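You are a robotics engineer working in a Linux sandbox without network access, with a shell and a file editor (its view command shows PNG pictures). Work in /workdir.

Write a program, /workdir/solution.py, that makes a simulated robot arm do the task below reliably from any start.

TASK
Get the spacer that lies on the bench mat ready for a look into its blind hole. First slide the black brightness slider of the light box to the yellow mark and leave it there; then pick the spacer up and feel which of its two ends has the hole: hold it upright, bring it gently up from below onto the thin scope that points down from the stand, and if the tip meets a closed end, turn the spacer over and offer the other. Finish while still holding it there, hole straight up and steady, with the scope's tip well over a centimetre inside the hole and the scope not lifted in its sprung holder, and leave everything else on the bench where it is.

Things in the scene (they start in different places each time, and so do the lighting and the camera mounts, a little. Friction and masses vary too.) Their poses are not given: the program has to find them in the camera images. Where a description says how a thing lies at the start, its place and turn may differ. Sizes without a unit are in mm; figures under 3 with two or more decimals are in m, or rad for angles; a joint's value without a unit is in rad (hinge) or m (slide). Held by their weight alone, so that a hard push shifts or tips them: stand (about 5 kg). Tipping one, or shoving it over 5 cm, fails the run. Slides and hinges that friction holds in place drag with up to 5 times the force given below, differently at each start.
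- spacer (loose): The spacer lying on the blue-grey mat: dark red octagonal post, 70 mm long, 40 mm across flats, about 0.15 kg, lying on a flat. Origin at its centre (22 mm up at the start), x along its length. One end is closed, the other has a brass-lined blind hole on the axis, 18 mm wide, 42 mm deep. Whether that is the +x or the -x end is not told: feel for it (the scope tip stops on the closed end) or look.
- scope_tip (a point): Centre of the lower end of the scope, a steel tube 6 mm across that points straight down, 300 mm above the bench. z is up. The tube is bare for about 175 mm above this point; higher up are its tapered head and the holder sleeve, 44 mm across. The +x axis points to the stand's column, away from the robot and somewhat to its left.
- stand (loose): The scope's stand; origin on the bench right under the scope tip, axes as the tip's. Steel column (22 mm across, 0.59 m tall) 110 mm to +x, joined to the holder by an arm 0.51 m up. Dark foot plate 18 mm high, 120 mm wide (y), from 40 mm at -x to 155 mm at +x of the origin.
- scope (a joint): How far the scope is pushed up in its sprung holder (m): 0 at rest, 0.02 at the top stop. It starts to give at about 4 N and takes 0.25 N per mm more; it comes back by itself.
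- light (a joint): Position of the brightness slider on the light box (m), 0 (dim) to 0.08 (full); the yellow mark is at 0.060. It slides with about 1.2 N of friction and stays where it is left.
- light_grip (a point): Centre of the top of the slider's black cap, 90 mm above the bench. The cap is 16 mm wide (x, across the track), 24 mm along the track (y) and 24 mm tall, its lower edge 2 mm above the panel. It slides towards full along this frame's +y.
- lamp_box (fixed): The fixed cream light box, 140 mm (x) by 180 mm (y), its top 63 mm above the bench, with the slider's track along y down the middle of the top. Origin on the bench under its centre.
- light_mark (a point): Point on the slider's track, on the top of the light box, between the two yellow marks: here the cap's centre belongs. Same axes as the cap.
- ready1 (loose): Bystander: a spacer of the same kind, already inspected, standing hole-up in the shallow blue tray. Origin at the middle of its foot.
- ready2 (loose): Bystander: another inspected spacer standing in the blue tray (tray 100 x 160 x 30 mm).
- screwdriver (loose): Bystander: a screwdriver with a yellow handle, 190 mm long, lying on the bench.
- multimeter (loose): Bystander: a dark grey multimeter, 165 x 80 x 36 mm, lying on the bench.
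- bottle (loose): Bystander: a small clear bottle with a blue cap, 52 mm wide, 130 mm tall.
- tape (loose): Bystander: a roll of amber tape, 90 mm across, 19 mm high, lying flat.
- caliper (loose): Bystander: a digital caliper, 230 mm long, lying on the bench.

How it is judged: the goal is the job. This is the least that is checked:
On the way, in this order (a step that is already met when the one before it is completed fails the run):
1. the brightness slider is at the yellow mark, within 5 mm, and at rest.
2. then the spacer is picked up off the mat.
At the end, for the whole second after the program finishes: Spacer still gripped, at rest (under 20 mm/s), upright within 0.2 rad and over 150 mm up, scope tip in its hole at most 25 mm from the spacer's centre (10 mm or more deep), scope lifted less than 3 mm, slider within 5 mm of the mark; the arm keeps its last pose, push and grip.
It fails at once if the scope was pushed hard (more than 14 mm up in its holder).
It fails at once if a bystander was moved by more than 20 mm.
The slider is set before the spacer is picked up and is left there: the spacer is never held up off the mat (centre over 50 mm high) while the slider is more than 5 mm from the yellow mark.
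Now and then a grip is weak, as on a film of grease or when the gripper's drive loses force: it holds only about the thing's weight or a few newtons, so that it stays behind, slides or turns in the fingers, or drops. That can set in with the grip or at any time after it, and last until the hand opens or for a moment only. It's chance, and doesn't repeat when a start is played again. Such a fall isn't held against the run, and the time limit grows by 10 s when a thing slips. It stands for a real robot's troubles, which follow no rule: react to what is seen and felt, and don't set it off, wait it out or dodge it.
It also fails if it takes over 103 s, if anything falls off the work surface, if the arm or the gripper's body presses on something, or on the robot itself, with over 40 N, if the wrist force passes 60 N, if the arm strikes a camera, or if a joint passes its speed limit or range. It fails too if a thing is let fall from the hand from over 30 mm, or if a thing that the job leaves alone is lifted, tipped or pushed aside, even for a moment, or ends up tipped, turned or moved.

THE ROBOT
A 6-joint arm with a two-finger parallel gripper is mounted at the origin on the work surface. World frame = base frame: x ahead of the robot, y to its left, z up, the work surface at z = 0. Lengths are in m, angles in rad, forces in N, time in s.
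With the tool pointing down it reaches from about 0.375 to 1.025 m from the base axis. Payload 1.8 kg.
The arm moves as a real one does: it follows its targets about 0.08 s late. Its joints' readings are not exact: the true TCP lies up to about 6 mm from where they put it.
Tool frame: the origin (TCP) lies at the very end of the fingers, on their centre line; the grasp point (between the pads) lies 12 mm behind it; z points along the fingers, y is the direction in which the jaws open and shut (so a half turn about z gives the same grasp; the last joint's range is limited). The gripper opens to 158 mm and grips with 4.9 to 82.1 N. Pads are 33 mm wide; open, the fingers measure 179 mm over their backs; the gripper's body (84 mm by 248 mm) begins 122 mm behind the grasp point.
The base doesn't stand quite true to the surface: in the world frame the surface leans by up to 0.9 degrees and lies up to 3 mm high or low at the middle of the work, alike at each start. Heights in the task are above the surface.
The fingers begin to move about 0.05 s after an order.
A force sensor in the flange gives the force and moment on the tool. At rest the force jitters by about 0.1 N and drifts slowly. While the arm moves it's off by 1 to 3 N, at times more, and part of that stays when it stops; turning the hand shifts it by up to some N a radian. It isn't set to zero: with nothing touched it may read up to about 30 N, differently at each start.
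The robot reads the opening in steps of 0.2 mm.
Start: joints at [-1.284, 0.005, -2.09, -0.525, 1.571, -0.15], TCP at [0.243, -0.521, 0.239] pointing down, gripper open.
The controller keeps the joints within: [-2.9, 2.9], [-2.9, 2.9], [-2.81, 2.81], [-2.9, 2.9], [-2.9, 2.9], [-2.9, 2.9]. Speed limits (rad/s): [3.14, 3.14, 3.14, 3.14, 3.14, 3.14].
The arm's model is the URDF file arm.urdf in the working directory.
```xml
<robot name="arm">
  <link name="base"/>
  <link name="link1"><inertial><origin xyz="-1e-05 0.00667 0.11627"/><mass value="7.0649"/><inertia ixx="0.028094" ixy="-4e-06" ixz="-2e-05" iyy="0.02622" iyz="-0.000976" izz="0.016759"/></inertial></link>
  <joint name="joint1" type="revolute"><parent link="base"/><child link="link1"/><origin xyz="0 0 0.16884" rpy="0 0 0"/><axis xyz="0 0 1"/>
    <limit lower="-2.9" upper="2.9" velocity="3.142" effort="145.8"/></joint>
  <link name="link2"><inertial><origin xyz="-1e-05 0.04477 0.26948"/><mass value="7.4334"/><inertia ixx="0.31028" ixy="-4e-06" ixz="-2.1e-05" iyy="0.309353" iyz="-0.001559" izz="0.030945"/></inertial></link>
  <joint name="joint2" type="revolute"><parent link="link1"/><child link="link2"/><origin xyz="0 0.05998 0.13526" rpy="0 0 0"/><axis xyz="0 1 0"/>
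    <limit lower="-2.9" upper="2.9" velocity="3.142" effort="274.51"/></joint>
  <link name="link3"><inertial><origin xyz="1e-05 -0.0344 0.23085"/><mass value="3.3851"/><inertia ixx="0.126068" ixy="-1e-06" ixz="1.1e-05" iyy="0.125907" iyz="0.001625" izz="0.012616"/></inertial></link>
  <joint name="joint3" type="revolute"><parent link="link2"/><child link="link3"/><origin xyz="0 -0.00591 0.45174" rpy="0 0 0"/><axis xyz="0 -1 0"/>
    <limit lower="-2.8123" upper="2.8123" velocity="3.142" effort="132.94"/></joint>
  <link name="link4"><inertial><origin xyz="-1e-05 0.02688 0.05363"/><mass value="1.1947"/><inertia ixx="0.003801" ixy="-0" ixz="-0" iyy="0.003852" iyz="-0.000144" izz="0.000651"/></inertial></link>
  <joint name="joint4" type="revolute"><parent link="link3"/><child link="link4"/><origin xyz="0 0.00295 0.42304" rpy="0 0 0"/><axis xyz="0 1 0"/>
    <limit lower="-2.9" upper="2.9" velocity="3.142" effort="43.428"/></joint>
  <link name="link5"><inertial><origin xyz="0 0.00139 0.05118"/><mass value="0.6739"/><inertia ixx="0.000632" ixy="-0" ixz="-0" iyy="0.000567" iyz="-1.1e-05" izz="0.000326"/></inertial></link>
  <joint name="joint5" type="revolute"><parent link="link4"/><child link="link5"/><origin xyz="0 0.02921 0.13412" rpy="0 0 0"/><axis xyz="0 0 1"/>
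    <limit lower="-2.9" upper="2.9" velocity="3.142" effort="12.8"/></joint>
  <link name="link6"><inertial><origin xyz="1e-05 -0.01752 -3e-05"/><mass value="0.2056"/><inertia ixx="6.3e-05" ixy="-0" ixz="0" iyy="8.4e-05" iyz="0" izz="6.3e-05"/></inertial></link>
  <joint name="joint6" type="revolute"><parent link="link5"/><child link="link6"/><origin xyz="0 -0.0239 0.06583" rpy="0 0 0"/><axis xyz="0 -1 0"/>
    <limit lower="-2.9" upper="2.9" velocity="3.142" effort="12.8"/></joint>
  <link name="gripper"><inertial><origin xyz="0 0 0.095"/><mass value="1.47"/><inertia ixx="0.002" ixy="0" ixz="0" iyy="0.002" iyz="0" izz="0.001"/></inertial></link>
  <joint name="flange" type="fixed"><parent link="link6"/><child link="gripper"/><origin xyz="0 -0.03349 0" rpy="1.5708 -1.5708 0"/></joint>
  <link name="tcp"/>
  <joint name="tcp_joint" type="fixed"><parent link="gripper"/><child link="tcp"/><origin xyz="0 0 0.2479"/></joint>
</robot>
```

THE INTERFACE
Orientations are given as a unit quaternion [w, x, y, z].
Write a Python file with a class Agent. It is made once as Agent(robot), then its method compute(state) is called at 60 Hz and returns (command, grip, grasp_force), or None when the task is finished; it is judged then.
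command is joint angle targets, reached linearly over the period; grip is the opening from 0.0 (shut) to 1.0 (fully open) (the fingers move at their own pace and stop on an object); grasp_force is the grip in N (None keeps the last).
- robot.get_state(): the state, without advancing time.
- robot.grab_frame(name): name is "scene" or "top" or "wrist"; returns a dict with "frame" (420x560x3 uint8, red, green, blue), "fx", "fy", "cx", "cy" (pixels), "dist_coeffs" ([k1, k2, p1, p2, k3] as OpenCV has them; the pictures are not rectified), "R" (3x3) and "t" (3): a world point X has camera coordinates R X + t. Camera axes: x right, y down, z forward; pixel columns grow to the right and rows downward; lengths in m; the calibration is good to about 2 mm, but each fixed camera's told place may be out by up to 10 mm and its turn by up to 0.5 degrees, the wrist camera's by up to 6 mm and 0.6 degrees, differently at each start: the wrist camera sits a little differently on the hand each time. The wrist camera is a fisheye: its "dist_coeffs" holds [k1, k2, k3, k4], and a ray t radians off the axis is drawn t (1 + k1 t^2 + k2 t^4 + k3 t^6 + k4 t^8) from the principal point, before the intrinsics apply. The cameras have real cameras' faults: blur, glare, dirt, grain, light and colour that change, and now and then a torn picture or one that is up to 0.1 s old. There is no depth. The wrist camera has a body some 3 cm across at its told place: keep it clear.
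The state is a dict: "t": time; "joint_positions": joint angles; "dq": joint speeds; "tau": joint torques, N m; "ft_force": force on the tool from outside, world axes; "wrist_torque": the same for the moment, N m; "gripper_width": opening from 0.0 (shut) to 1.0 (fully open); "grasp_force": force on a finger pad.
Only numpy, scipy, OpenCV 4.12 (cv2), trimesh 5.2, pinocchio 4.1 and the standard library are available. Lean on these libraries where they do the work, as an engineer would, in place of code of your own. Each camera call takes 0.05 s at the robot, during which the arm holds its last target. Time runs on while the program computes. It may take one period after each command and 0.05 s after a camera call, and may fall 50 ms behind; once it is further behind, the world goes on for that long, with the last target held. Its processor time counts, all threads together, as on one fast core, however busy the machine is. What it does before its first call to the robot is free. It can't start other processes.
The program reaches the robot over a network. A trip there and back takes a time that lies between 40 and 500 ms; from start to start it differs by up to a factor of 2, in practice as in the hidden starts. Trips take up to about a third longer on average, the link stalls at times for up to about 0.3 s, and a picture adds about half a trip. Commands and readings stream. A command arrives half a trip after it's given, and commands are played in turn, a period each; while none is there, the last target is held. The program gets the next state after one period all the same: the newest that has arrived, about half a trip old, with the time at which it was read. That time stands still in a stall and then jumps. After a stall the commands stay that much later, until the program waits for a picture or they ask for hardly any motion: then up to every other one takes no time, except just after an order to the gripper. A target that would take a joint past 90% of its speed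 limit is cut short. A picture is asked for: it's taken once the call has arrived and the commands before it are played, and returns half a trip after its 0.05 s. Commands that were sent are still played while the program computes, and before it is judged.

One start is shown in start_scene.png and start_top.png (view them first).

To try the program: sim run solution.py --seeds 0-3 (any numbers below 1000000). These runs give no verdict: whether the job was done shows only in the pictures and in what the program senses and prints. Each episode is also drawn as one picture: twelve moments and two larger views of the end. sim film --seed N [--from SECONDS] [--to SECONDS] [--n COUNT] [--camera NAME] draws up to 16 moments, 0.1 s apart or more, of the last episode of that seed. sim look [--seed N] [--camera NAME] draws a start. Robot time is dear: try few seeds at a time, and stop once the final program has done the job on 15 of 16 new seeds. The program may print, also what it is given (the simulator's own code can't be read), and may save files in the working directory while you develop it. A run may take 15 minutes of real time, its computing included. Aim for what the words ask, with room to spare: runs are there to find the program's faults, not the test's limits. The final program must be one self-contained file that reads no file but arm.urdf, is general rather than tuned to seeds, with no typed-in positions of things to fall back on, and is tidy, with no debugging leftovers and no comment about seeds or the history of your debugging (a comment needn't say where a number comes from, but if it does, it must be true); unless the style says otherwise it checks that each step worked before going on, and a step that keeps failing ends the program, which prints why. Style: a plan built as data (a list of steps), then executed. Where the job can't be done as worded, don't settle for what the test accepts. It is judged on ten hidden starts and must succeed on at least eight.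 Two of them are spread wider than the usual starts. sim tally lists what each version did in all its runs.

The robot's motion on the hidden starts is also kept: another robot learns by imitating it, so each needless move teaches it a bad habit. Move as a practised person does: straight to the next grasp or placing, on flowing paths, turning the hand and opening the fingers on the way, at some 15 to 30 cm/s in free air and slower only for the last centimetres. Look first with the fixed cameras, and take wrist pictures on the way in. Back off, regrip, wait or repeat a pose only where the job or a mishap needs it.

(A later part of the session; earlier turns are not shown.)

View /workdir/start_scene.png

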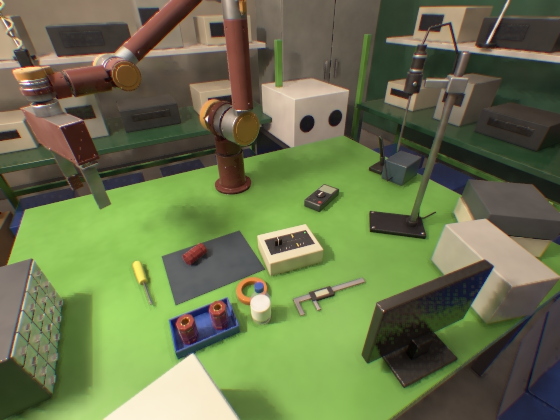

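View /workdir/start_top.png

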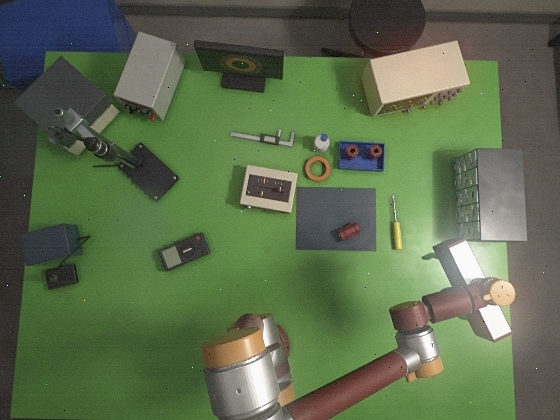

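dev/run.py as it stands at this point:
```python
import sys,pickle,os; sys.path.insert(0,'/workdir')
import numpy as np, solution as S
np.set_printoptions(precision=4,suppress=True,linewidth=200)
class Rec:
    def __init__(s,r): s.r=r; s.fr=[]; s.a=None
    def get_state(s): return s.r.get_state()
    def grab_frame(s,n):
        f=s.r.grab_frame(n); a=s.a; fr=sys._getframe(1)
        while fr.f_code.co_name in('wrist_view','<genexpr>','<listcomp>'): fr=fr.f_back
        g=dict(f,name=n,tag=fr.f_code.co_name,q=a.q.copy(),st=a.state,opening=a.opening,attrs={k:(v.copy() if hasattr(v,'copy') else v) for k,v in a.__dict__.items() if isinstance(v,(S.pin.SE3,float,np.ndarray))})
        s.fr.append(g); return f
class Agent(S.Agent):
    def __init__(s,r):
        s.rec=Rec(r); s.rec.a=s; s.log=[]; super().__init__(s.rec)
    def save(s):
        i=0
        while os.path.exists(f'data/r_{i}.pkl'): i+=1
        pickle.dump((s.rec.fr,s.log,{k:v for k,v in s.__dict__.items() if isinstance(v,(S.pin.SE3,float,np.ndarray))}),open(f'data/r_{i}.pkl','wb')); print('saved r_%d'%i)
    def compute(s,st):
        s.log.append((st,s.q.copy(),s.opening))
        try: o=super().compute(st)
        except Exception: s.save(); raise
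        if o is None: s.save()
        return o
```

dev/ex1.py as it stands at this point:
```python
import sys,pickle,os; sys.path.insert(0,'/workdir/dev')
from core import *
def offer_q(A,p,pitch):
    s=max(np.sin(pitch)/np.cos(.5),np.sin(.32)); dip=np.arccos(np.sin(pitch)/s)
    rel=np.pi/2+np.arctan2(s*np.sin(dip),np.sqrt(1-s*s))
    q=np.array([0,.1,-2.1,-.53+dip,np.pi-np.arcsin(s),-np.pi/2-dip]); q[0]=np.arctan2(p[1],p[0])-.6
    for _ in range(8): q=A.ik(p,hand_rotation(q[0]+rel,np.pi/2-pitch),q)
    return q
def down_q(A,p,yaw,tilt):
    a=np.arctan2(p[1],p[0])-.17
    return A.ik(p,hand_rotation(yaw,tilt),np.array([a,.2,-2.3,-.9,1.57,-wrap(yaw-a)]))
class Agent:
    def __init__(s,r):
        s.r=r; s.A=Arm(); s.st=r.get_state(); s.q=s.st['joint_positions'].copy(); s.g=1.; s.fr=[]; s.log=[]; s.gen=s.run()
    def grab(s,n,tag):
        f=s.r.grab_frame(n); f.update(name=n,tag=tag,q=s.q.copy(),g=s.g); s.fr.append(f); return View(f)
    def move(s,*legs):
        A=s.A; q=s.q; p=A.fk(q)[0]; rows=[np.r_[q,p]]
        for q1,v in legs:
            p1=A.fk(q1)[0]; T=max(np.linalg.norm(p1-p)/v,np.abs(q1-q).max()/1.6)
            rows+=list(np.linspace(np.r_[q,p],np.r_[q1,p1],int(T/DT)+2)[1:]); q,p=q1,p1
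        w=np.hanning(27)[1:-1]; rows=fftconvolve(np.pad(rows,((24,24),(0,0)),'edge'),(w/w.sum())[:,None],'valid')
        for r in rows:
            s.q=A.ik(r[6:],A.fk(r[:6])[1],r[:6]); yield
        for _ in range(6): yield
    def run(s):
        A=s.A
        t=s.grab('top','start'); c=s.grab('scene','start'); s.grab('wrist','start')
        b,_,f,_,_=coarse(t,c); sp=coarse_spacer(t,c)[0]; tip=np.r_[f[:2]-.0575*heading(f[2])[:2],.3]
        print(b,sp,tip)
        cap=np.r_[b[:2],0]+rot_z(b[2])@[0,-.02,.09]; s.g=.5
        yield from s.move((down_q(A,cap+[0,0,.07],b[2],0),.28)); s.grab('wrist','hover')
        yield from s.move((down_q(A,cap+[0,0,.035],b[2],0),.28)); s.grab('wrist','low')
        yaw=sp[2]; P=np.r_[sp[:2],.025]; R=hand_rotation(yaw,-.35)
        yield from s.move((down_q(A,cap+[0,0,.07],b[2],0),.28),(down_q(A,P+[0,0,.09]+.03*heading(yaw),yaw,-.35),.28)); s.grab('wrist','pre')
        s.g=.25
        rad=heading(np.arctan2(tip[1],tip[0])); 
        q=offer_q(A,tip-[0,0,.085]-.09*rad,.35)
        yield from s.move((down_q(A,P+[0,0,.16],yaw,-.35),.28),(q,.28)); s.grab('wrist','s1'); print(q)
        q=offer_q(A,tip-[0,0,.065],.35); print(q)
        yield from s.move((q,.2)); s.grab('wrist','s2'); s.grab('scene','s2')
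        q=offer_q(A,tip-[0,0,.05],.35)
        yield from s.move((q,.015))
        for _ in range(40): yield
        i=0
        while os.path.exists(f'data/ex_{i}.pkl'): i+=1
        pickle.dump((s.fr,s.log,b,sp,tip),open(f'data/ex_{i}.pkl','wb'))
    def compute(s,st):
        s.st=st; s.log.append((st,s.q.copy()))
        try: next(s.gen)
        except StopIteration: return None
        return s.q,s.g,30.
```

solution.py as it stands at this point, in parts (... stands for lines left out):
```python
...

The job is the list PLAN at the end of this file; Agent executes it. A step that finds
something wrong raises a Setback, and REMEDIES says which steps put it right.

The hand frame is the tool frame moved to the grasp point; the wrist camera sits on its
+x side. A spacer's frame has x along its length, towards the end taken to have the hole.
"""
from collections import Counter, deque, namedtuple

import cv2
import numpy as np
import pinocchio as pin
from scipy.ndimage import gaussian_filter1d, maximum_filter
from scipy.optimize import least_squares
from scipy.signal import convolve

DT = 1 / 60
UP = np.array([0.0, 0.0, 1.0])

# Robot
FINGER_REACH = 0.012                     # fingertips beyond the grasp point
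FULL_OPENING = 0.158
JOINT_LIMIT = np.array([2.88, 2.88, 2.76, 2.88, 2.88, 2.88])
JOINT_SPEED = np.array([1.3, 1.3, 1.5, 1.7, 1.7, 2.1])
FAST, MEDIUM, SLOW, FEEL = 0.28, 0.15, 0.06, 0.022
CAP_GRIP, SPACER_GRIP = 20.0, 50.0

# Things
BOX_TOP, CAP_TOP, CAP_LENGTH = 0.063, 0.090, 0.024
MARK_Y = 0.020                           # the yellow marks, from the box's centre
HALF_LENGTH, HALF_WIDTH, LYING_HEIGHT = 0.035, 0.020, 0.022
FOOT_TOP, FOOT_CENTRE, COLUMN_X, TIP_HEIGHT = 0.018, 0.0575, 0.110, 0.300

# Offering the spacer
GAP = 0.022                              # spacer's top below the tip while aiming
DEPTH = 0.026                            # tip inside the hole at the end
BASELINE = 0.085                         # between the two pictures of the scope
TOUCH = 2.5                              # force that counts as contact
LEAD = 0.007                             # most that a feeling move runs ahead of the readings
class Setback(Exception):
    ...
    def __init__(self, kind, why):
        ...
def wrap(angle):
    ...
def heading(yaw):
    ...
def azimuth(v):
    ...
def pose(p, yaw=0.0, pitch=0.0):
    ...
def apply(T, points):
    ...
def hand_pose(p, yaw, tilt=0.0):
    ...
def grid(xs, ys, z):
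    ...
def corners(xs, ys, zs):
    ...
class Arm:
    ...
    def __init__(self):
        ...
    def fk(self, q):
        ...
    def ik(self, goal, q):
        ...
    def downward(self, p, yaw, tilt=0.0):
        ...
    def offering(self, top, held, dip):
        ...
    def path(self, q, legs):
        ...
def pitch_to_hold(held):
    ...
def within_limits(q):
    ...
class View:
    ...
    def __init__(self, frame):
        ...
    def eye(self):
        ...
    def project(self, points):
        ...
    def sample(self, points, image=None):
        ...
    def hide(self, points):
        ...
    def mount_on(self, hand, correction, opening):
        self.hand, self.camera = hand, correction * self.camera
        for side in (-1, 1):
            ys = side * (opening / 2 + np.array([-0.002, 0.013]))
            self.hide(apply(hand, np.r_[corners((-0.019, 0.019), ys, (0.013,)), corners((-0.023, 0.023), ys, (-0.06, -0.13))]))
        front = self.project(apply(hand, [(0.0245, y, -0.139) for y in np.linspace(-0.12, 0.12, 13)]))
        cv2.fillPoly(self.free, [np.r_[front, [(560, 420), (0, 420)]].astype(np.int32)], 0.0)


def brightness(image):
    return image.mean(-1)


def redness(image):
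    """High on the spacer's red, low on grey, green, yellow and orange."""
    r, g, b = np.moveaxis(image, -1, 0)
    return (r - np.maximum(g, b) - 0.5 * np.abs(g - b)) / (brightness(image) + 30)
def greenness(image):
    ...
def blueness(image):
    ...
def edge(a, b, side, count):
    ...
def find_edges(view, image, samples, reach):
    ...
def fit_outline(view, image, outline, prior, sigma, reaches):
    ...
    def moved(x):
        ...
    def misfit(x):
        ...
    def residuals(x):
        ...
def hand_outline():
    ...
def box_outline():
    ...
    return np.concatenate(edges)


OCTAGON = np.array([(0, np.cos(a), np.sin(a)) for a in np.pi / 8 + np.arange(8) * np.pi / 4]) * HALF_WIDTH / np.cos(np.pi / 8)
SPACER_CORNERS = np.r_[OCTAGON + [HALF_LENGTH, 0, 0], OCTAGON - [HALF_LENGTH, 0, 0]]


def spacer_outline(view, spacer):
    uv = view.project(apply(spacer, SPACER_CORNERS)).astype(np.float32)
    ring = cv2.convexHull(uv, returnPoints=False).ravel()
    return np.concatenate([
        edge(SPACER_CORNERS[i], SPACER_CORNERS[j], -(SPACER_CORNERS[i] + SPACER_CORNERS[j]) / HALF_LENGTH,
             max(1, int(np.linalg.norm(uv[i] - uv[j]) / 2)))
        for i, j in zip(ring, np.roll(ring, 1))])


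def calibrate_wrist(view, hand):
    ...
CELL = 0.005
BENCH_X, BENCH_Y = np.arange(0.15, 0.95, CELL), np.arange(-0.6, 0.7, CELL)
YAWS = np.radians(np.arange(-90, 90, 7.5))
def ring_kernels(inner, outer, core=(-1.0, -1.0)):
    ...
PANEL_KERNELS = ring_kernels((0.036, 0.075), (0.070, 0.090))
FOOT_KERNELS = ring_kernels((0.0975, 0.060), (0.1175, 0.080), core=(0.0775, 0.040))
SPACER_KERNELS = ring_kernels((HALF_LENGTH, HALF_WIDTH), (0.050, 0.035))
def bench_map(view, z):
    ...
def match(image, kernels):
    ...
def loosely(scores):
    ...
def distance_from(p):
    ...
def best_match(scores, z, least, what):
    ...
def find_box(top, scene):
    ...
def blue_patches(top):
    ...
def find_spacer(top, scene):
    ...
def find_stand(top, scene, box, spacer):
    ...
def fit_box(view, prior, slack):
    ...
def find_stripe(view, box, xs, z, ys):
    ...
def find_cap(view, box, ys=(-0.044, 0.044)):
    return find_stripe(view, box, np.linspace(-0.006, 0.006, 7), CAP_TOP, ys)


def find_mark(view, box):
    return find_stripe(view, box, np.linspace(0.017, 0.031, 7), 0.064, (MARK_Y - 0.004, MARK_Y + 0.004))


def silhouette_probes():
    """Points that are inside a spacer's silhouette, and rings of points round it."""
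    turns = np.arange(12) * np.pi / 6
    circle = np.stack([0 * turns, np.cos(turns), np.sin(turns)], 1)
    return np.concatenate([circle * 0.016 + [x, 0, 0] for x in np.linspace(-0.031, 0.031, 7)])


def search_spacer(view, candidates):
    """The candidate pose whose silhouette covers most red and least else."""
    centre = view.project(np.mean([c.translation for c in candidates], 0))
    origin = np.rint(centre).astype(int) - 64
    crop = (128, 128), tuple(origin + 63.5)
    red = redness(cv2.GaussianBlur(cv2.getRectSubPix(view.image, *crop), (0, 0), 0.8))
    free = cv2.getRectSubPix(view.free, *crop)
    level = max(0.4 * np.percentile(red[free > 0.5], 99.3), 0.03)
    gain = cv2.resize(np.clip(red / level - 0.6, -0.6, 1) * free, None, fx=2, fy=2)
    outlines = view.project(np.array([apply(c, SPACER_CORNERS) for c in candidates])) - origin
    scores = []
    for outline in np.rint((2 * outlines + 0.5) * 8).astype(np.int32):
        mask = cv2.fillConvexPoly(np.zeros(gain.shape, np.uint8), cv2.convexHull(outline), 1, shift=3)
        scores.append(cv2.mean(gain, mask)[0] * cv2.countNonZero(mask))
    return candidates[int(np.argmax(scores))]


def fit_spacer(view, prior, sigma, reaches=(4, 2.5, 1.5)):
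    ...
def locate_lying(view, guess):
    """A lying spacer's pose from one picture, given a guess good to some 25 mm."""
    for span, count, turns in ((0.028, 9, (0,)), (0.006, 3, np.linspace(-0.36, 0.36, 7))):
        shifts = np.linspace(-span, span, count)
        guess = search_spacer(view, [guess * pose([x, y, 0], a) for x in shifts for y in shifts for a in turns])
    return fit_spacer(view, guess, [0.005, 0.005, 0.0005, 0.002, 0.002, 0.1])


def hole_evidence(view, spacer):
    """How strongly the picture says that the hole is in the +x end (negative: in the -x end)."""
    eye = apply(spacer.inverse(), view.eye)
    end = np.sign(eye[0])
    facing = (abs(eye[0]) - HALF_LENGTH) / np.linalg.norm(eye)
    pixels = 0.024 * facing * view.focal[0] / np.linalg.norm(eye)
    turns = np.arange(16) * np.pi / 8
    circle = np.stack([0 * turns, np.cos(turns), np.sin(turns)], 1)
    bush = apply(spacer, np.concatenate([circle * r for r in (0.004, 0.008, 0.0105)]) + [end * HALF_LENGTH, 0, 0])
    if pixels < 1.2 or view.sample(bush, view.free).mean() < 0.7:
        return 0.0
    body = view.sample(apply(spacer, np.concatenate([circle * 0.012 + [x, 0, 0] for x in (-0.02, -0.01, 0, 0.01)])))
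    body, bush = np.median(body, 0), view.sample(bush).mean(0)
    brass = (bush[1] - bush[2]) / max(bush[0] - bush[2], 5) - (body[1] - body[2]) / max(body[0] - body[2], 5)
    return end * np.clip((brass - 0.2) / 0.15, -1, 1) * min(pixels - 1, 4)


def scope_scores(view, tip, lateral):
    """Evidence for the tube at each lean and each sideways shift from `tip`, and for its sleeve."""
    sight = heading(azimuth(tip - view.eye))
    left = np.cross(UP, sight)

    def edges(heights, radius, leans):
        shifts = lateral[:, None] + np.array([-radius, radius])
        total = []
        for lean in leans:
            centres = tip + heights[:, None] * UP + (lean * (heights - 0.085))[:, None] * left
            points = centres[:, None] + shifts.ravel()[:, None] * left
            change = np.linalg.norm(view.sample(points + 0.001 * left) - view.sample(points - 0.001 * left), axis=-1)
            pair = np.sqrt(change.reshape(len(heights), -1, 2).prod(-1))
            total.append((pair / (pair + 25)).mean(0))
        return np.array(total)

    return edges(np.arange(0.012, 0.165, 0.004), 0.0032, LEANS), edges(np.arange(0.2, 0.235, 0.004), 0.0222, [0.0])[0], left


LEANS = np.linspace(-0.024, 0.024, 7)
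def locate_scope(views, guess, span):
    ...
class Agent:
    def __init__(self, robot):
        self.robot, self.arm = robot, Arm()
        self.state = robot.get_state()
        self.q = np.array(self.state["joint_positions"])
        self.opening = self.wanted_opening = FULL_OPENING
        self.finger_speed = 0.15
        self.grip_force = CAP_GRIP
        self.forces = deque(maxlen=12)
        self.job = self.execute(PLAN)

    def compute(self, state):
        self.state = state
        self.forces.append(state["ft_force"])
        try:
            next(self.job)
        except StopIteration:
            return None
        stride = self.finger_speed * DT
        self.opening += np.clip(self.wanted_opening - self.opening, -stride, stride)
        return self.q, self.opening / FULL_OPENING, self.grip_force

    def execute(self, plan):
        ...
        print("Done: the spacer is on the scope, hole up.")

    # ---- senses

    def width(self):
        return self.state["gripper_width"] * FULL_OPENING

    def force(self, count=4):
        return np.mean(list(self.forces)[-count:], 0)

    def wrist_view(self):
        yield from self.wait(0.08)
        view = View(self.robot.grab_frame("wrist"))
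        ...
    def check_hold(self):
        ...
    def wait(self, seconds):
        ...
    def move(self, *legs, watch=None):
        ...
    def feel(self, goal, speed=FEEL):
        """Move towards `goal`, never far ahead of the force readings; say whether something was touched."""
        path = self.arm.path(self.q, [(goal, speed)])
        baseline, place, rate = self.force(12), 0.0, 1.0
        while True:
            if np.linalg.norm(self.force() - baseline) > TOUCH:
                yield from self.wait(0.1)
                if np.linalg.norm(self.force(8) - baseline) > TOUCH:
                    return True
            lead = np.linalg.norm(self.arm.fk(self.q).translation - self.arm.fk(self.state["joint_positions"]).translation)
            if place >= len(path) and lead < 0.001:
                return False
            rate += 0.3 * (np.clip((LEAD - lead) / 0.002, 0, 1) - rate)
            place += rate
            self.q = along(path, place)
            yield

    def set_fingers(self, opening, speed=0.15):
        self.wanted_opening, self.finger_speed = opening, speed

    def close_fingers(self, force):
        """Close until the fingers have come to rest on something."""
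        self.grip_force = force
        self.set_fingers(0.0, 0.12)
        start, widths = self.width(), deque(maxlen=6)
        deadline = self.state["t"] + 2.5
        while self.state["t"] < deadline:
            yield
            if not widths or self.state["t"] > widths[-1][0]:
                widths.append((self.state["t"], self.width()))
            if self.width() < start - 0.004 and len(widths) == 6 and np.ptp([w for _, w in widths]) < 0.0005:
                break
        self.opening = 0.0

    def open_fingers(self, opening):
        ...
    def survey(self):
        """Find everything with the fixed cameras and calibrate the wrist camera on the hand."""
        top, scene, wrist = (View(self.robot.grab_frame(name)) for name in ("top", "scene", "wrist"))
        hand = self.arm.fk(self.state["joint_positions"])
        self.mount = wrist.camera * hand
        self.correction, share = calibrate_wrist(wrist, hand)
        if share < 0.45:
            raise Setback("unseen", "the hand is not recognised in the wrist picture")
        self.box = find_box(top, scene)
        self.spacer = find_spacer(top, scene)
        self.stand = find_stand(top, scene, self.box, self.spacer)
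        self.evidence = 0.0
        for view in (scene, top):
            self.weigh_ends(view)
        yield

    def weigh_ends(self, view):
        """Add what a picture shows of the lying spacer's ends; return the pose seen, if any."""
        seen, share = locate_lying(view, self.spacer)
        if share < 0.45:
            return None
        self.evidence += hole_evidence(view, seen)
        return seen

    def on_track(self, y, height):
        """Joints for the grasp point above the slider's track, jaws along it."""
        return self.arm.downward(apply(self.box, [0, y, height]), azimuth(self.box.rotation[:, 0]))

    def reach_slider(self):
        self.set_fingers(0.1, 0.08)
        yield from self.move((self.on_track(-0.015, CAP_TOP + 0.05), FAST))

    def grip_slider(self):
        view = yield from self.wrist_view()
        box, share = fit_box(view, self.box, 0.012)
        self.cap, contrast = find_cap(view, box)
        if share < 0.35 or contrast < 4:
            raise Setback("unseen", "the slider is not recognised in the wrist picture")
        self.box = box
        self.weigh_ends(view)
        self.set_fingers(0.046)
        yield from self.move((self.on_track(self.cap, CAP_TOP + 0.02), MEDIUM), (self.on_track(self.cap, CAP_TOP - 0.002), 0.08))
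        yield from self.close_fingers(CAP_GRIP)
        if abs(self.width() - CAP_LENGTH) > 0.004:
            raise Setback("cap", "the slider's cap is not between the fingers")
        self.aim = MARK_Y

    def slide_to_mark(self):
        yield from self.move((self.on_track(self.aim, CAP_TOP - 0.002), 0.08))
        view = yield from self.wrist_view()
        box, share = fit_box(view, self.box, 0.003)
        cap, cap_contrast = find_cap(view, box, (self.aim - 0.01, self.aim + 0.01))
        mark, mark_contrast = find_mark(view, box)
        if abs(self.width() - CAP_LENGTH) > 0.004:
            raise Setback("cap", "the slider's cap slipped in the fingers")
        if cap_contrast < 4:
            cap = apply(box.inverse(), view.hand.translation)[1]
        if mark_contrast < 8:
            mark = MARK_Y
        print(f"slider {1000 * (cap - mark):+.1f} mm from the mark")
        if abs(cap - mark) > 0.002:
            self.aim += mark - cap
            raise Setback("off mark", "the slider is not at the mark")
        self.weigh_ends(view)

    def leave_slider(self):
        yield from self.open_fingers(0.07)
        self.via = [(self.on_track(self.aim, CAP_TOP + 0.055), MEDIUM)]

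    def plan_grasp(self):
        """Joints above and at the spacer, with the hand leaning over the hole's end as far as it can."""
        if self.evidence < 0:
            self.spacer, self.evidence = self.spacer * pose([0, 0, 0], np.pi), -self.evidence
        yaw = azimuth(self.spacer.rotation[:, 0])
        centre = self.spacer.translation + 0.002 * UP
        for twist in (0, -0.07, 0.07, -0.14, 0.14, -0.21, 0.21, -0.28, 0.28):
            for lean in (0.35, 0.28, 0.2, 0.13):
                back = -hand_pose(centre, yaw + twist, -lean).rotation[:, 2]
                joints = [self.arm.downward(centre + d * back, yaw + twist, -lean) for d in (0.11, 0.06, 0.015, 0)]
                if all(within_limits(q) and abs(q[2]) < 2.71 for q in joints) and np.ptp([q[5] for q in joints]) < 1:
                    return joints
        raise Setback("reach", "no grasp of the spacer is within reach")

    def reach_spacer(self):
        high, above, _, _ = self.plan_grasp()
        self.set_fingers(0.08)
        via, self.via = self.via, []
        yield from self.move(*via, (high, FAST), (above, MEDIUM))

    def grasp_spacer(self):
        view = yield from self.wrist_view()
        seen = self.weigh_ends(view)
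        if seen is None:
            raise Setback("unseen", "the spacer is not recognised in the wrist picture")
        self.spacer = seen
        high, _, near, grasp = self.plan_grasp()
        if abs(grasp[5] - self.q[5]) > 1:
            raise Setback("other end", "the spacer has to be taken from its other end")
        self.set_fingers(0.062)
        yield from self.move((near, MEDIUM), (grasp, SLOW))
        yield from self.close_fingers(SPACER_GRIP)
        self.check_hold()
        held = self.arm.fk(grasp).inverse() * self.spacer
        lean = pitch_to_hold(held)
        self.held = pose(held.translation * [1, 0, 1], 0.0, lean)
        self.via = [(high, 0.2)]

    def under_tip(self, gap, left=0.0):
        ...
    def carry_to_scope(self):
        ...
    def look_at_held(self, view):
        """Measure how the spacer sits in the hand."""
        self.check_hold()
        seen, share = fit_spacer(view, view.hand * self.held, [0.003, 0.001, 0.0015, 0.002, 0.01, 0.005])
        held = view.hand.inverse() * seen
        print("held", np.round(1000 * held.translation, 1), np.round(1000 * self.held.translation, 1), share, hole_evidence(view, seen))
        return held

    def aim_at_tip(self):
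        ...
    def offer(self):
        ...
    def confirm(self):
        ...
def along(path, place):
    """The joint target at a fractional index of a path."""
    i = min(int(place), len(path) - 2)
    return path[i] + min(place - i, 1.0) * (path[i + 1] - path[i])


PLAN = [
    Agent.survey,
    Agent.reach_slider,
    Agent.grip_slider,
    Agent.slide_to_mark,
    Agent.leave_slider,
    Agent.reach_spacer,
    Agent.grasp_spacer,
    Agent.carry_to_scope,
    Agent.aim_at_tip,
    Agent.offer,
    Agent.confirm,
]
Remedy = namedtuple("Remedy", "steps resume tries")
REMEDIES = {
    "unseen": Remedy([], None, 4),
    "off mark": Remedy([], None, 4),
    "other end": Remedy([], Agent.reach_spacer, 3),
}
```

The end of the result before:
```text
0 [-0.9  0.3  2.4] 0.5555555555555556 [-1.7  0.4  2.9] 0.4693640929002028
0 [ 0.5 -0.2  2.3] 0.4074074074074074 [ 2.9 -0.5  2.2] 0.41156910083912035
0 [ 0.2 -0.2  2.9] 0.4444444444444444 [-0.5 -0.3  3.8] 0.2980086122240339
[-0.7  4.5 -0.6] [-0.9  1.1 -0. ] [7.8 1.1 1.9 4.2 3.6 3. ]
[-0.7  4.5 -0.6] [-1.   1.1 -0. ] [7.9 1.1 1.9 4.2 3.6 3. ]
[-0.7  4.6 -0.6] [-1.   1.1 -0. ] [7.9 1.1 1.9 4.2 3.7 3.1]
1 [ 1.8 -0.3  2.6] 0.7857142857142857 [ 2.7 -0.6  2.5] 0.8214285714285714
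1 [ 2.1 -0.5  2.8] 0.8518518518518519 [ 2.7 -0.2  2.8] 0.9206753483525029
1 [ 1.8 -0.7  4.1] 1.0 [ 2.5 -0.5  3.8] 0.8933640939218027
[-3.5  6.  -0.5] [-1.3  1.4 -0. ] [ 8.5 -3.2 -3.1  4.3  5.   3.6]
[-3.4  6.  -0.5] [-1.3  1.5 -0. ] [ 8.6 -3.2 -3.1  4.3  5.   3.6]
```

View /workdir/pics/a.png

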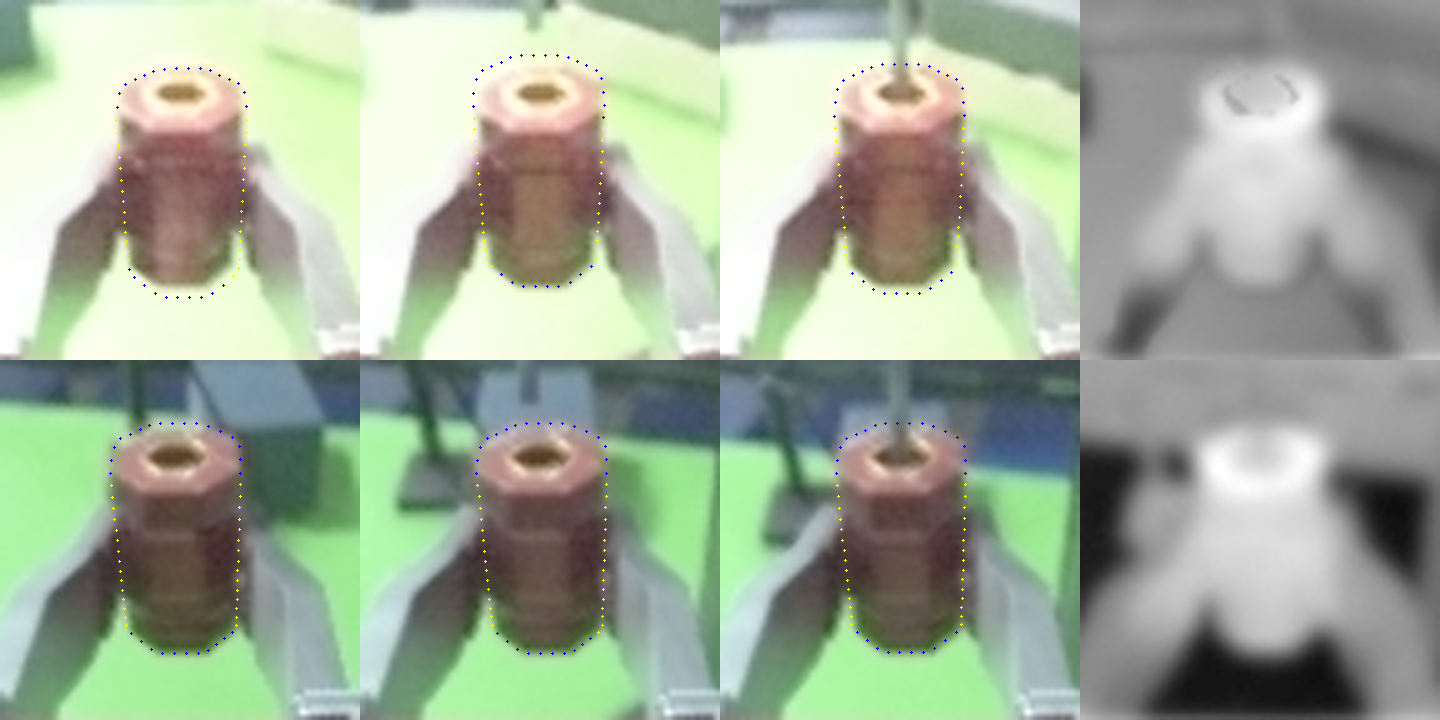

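```bash
cd /workdir; cat > dev/p1.py <<'E'
import re
s=open('solution.py').read()
def rep(a,b):
    global s
    assert s.count(a)==1,(s.count(a),a); s=s.replace(a,b)
def between(a,b,new):
    global s
    i=s.index(a); j=s.index(b,i); s=s[:i]+new+s[j:]
rep("from collections import Counter, deque, namedtuple\n","from collections import Counter, deque, namedtuple\nfrom copy import copy\n")
rep("CAP_GRIP, SPACER_GRIP = 20.0, 50.0","GRIP_FORCE = 50.0\nCAP_OPENING = 0.044                      # the fingers straddle the slider's cap and one pushes it")
rep("        self.hand, self.camera = hand, correction * self.camera\n","""        self.hand, self.camera = hand, correction * self.camera
        self.free = np.ones_like(self.free)
""")
rep("\n\ndef brightness(image):","""
    def moved_to(self, hand, opening):
        \"\"\"The geometry this wrist view would have with the hand somewhere else.\"\"\"
        other = copy(self)
        other.mount_on(hand, self.camera * self.hand * hand.inverse() * self.camera.inverse(), opening)
        return other


def brightness(image):""")
between("def silhouette_probes","def search_spacer","")
rep("def spacer_outline(view, spacer):",'''def circle(radius, x=0.0, count=16):
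    """Points round a spacer's axis."""
    turns = np.arange(count) * 2 * np.pi / count
    return np.stack([np.full(count, x), radius * np.cos(turns), radius * np.sin(turns)], 1)


def hole_outline():
    rim = circle(HOLE_RADIUS, HALF_LENGTH, 20)
    return np.concatenate([edge(a, b, (a + b) * [0, 50, 50], 1) for a, b in zip(rim, np.roll(rim, 1, 0))])


def spacer_outline(view, spacer):''')
rep("HALF_LENGTH, HALF_WIDTH, LYING_HEIGHT = 0.035, 0.020, 0.022","HALF_LENGTH, HALF_WIDTH, HOLE_RADIUS, LYING_HEIGHT = 0.035, 0.020, 0.009, 0.022")
between("def hole_evidence","def scope_scores",'''def end_in_view(view, spacer):
    """Which end faces the camera (+1 or -1), and how many pixels high a brass bush in it would look."""
    eye = apply(spacer.inverse(), view.eye)
    end, distance = np.sign(eye[0]), np.linalg.norm(eye)
    face = view.sample(apply(spacer, circle(0.018, end * HALF_LENGTH)), view.free).mean()
    body = view.sample(apply(spacer, SPACER_CORNERS), view.free).mean()
    pixels = 0.024 * (abs(eye[0]) - HALF_LENGTH) * view.focal[0] / distance ** 2
    return end, pixels * (face > 0.9 and body > 0.7)


def hole_evidence(view, spacer):
    """How strongly the picture says that the hole is in the +x end (negative: in the -x end)."""
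    end, pixels = end_in_view(view, spacer)
    if pixels < 1.2:
        return 0.0
    bush = apply(spacer, np.concatenate([circle(r, end * HALF_LENGTH) for r in (0.004, 0.008, 0.0105)]))
    body = view.sample(apply(spacer, np.concatenate([circle(0.012, x) for x in (-0.02, -0.01, 0, 0.01)])))
    body, bush = np.median(body, 0), view.sample(bush).mean(0)
    brass = (bush[1] - bush[2]) / max(bush[0] - bush[2], 5) - (body[1] - body[2]) / max(body[0] - body[2], 5)
    return end * np.clip((brass - 0.2) / 0.15, -1, 1) * min(pixels - 1, 4)


def locate_hole(view, spacer):
    """The held spacer's pose with its hole laid on the dark spot in its upper end, and how dark that is."""
    light = brightness(view.image)

    def darkness(T):
        core, bush = (view.sample(apply(T, circle(r, HALF_LENGTH)), light) for r in (0.005, 0.0125))
        return 1 - np.median(core) / np.median(bush)

    guess = max((spacer * pose([x, y, 0]) for x in np.linspace(-0.005, 0.005, 11) for y in (-0.002, 0, 0.002)), key=darkness)
    found, _ = fit_outline(view, light, hole_outline(), guess, np.array([0.003, 0.003] + [1e-5] * 4), (1.5, 1.5))
    return found, darkness(found)


''')
rep("        self.grip_force = CAP_GRIP\n","        self.commands, self.delays, self.stale = deque([self.q], maxlen=90), deque([15], maxlen=30), 0\n")
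rep("        self.state = state\n","        self.stale = self.stale + 1 if state[\"t\"] == self.state[\"t\"] else 0\n        self.state = state\n")
rep("        return self.q, self.opening / FULL_OPENING, self.grip_force","        self.commands.appendleft(self.q)\n        return self.q, self.opening / FULL_OPENING, GRIP_FORCE")
rep("    def force(self, count=4):",'''    def position(self):
        return self.arm.fk(self.state["joint_positions"]).translation

    def time_delay(self):
        """In free motion, note by how many periods the readings trail the commands."""
        if np.abs(self.state["dq"]).max() > 0.15 and not self.stale:
            self.delays.append(np.linalg.norm(np.array(self.commands) - self.state["joint_positions"], axis=1).argmin())

    def force(self, count=4):''')
rep("            yield\n            try:\n                if watch","            yield\n            self.time_delay()\n            try:\n                if watch")
rep('self.arm.fk(self.state["joint_positions"]).translation)\n            if place >= len(path) and lead < 0.001','self.position())\n            if place >= len(path) and lead < 0.002')
rep("    def set_fingers(self",'''    def push(self, legs, direction, goal):
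        """Follow the legs until the hand, which gives under load, will come to rest at `goal` along `direction`."""
        path = self.arm.path(self.q, legs)
        delay, place, rate = int(np.median(self.delays)), 0.0, 1.0
        while place < len(path):
            answered = self.commands[min(delay + self.stale, len(self.commands) - 1)]
            under_way = self.arm.fk(self.q).translation - self.arm.fk(answered).translation
            remaining = direction @ (goal - self.position() - under_way)
            if remaining < 0.0004:
                break
            rate = min(remaining / 0.011 + 0.08, 1.0, rate + 0.1)
            place += rate
            self.q = along(path, place)
            yield

    def set_fingers(self''')
rep("def close_fingers(self, force):","def close_fingers(self):"); rep("        self.grip_force = force\n",""); rep("close_fingers(SPACER_GRIP)","close_fingers()")
rep("        self.box = find_box(top, scene)","        wrist.mount_on(hand, self.correction, FULL_OPENING)\n        self.wrist = wrist\n        self.box = find_box(top, scene)")
rep("        for view in (scene, top):","        for view in (scene, wrist):")
rep("        seen, share = locate_lying(view, self.spacer)\n","        if view.sample(apply(self.spacer, SPACER_CORNERS), view.free).mean() < 0.7:\n            return None\n        seen, share = locate_lying(view, self.spacer)\n")
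rep("        self.evidence += hole_evidence(view, seen)\n","        self.evidence += hole_evidence(view, seen)\n        print('ends', np.round(end_in_view(view, seen), 1), round(hole_evidence(view, seen), 1))\n")
between("    def reach_slider","    def plan_grasp",'''    def reach_slider(self):
        """Go to the slider; if the spacer's ends will not show from there, look at them on the way."""
        above = self.on_track(-0.015, CAP_TOP + 0.05)
        self.set_fingers(0.1, 0.2)

        def pixels(q):
            return end_in_view(self.wrist.moved_to(self.arm.fk(q), 0.1), self.spacer)[1]

        if abs(self.evidence) + max(pixels(above) - 1, 0) < 1.5:
            path = self.arm.path(self.q, [(above, FAST)])
            stop = max(path[len(path) // 5:-len(path) // 5:8], key=pixels)
            if pixels(stop) > 1.8:
                yield from self.move((stop, FAST))
                self.weigh_ends((yield from self.wrist_view()))
        yield from self.move((above, FAST))

    def read_slider(self, view, slack, ys):
        """Refit the box; return where along the track the cap and the mark are (cap: None if unseen)."""
        box, share = fit_box(view, self.box, slack)
        if share < 0.3:
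            raise Setback("unseen", "the light box is not recognised in the wrist picture")
        self.box = box
        (cap, cap_contrast), (mark, mark_contrast) = find_cap(view, box, ys), find_mark(view, box)
        print("slider", round(share, 2), np.round([1000 * cap, cap_contrast, 1000 * mark, mark_contrast], 1), box.translation)
        return cap if cap_contrast > 4 else None, mark if mark_contrast > 8 else MARK_Y

    def look_at_slider(self):
        view = yield from self.wrist_view()
        self.cap, self.mark = self.read_slider(view, 0.012, (-0.044, 0.044))
        if self.cap is None:
            raise Setback("unseen", "the slider's cap is not seen")
        self.weigh_ends(view)
        self.set_fingers(CAP_OPENING)
        self.via = [(self.on_track(self.cap, CAP_TOP + 0.02), MEDIUM), (self.on_track(self.cap, CAP_TOP - 0.002), 0.08)]
        self.aim = self.mark + np.sign(self.mark - self.cap) * (CAP_OPENING - CAP_LENGTH) / 2

    def slide_to_mark(self):
        """Push the cap to the mark with one finger and check it by eye."""
        way = np.sign(self.mark - self.cap)
        via, self.via = self.via, []
        beyond = self.on_track(self.aim + way * 0.016, CAP_TOP - 0.002)
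        yield from self.push(via + [(beyond, SLOW)], way * self.box.rotation[:, 1], apply(self.box, [0, self.aim, CAP_TOP]))
        view = yield from self.wrist_view()
        cap, self.mark = self.read_slider(view, 0.003, (self.mark - 0.012, self.mark + 0.012))
        self.aim = apply(self.box.inverse(), view.hand.translation)[1]
        self.cap = self.aim - way * (CAP_OPENING - CAP_LENGTH) / 2 if cap is None else cap
        miss = self.mark - self.cap
        print("aim", self.aim - way * (CAP_OPENING - CAP_LENGTH) / 2, self.delays[-1])
        if abs(miss) > 0.002:
            self.aim += miss - (way * (CAP_OPENING - CAP_LENGTH) if miss * way < 0 else 0)
            raise Setback("off mark", f"the slider is {1000 * abs(miss):.1f} mm from the mark")
        self.weigh_ends(view)
        self.set_fingers(0.08, 0.2)
        self.via = [(self.on_track(self.aim, CAP_TOP + 0.055), MEDIUM)]

''')
rep("    Agent.grip_slider,","    Agent.look_at_slider,"); rep("    Agent.leave_slider,\n","")
between("        seen, share = fit_spacer(view, view.hand","        return held",'''        seen, dark = locate_hole(view, view.hand * self.held)
        held = view.hand.inverse() * seen
        print("held", np.round(1000 * held.translation, 1), np.round(1000 * self.held.translation, 1), dark)
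''')
open('solution.py','w').write(s)
E
python3 dev/p1.py
cat > dev/truth.py <<'E'
import sys; sys.path.insert(0,'/workdir/dev')
from run import *
import run
class Agent(run.Agent):
    def execute(s,plan):
        yield from super().execute(plan)
        if not .036<s.width()<.046: return
        yield from s.wait(.3)
        q0=s.q.copy(); H=s.arm.fk(q0); left=-H.rotation[:,1]; fwd=np.cross(left,S.UP); out=[]
        top=lambda: S.apply(s.arm.fk(s.state['joint_positions'])*s.held,[.035,0,0])
        for d,L in((fwd,.014),(-fwd,.014),(left,.014),(-left,.014),(S.UP,.027)):
            base=s.force(12); G=H.copy(); G.translation=H.translation+d*L; P=s.arm.path(s.q,[(s.arm.ik(G,q0),.012)])
            r=np.nan
            for s.q in list(P)+[P[-1]]*20:
                yield
                if -(s.force(3)-base)@d>2: r=(top()-s.tip)@d*1000; break
            out.append(r); yield from s.move((q0,.05)); yield from s.wait(.3)
        print('TRUTH',np.round(out,1),'fwd %.1f left %.1f depth %.1f'%((out[0]-out[1])/2,(out[2]-out[3])/2,out[4]-42))
E
sim run dev/truth.py --seeds 2-5
```

```text
seed 2: ran (35.99 s, 0.38 s of it while the program computed)
  peaks (forces smoothed over 0.04 s; joint_speed as a share of its limit): {'wrist_N': 9.01, 'joint_speed': 0.49}
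  printed:
    ends [1.  1.2] 0.0
    slider 1.0 [-31.   42.   20.5  75. ] [ 0.4525  0.0492 -0.0009]
    ends [1.  4.2] -3.2
    slider 0.85 [25.2  8.5 19.9 28. ] [ 0.4529  0.0496 -0.0018]
    aim 0.02537587751993504 20
    6.6 s, slide_to_mark: the slider is 5.4 mm from the mark
    slider 0.89 [22.   9.9 20.3 45.2] [ 0.4528  0.0493 -0.002 ]
    aim 0.021799665265652735 20
    ends [1. 5.] -4.0
    ends [1.  4.9] 2.3
    held [ 3.6 -0.2  0.8] [ 0.7 -0.   1.9] 0.4951194
    held [ 3.5 -0.4  0.9] [ 0.7 -0.   1.9] 0.51525813
    tip [0.4288 0.3376 0.298 ] 0.40059304 [0.4402 0.3413 0.    ]
    held [ 3.5 -0.8  0.9] [ 3.5 -0.4  0.9] 0.47804207
    Done: the spacer is on the scope, hole up.
    TRUTH [ 4.1  4.2  6.4  4.2 46.6] fwd -0.0 left 1.1 depth 4.6
    saved r_3
seed 3: ran (33.36 s, 0.39 s of it while the program computed)
  peaks (forces smoothed over 0.04 s; joint_speed as a share of its limit): {'wrist_N': 8.24, 'joint_speed': 0.36}
  printed:
    ends [1.  2.2] 0.6
    ends [1.  3.6] 1.1
    slider 0.98 [-14.9  45.1  20.1  72. ] [ 0.6094  0.0412 -0.0021]
    slider 0.96 [18.9 61.1 19.4 72.9] [ 0.6095  0.0414 -0.0025]
    aim 0.01878380378327901 19
    ends [1.  4.7] 3.2
    held [-0.7  0.5  2.4] [0.7 0.  1.9] 0.5884479
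    held [-0.9  1.   2.4] [0.7 0.  1.9] 0.4429826
    tip [0.457  0.1753 0.2975] 0.28425425 [0.4593 0.1693 0.    ]
    held [2.2 0.1 1.3] [-0.9  1.   2.4] 0.46599317
    Done: the spacer is on the scope, hole up.
    TRUTH [ 4.7  5.1  5.8  5.1 43.2] fwd -0.2 left 0.3 depth 1.2
    saved r_2
seed 4: ran (33.32 s, 0.4 s of it while the program computed)
  peaks (forces smoothed over 0.04 s; joint_speed as a share of its limit): {'wrist_N': 11.18, 'joint_speed': 0.38}
  printed:
    ends [1.  3.8] 2.8
    slider 0.91 [-10.1  79.7  20.1  91.4] [ 0.6418 -0.0076 -0.0047]
    slider 0.86 [18.6 60.9 19.5 63.3] [ 0.6416 -0.0076 -0.0055]
    aim 0.018407359503186182 21
    ends [1.  4.5] 1.7
    held [ 0.9 -0.5  1.8] [0.7 0.  1.9] 0.29975837
    held [ 1.8 -2.5  1.5] [0.7 0.  1.9] 0.31468612
    tip [0.5518 0.3469 0.2945] 0.4117331 [0.5452 0.3463 0.    ]
    held [3.  0.5 1. ] [ 1.8 -2.5  1.5] 0.26087272
    Done: the spacer is on the scope, hole up.
    TRUTH [ 7.4  1.5 -0.3  3.7 49.7] fwd 2.9 left -2.0 depth 7.7
    saved r_5
seed 5: ran (36.25 s, 0.39 s of it while the program computed)
  peaks (forces smoothed over 0.04 s; joint_speed as a share of its limit): {'wrist_N': 9.23, 'joint_speed': 0.66}
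  printed:
    ends [1.  1.2] 0.0
    slider 0.87 [-39.4  81.2  19.3  77.5] [ 0.5656 -0.0304 -0.0024]
    ends [-1.   1.9] 0.1
    slider 0.91 [18.  73.3 19.4 59.3] [ 0.5653 -0.0302 -0.0039]
    aim 0.018035757725225626 24
    ends [-1.  0.] 0.0
    ends [1.  4.7] -3.7
    9.8 s, grasp_spacer: the spacer has to be taken from its other end
    ends [1.  4.9] 3.9
    held [2.3 0.8 1.3] [0.7 0.  1.9] 0.4628743
    held [2.4 1.1 1.3] [0.7 0.  1.9] 0.38193488
    tip [0.4845 0.262  0.2961] 0.2213463 [0.4802 0.2663 0.    ]
    held [2.2 1.3 1.3] [2.4 1.1 1.3] 0.5462945
    Done: the spacer is on the scope, hole up.
    TRUTH [ 3.4  5.2  6.3  2.4 48. ] fwd -0.9 left 2.0 depth 6.0
    saved r_4
seed 2 drawn, picture: /workdir/pics/film_20_2.png
seed 3 drawn, picture: /workdir/pics/film_20_3.png
seed 4 drawn, picture: /workdir/pics/film_20_4.png
seed 5 drawn, picture: /workdir/pics/film_20_5.png
4 run
```

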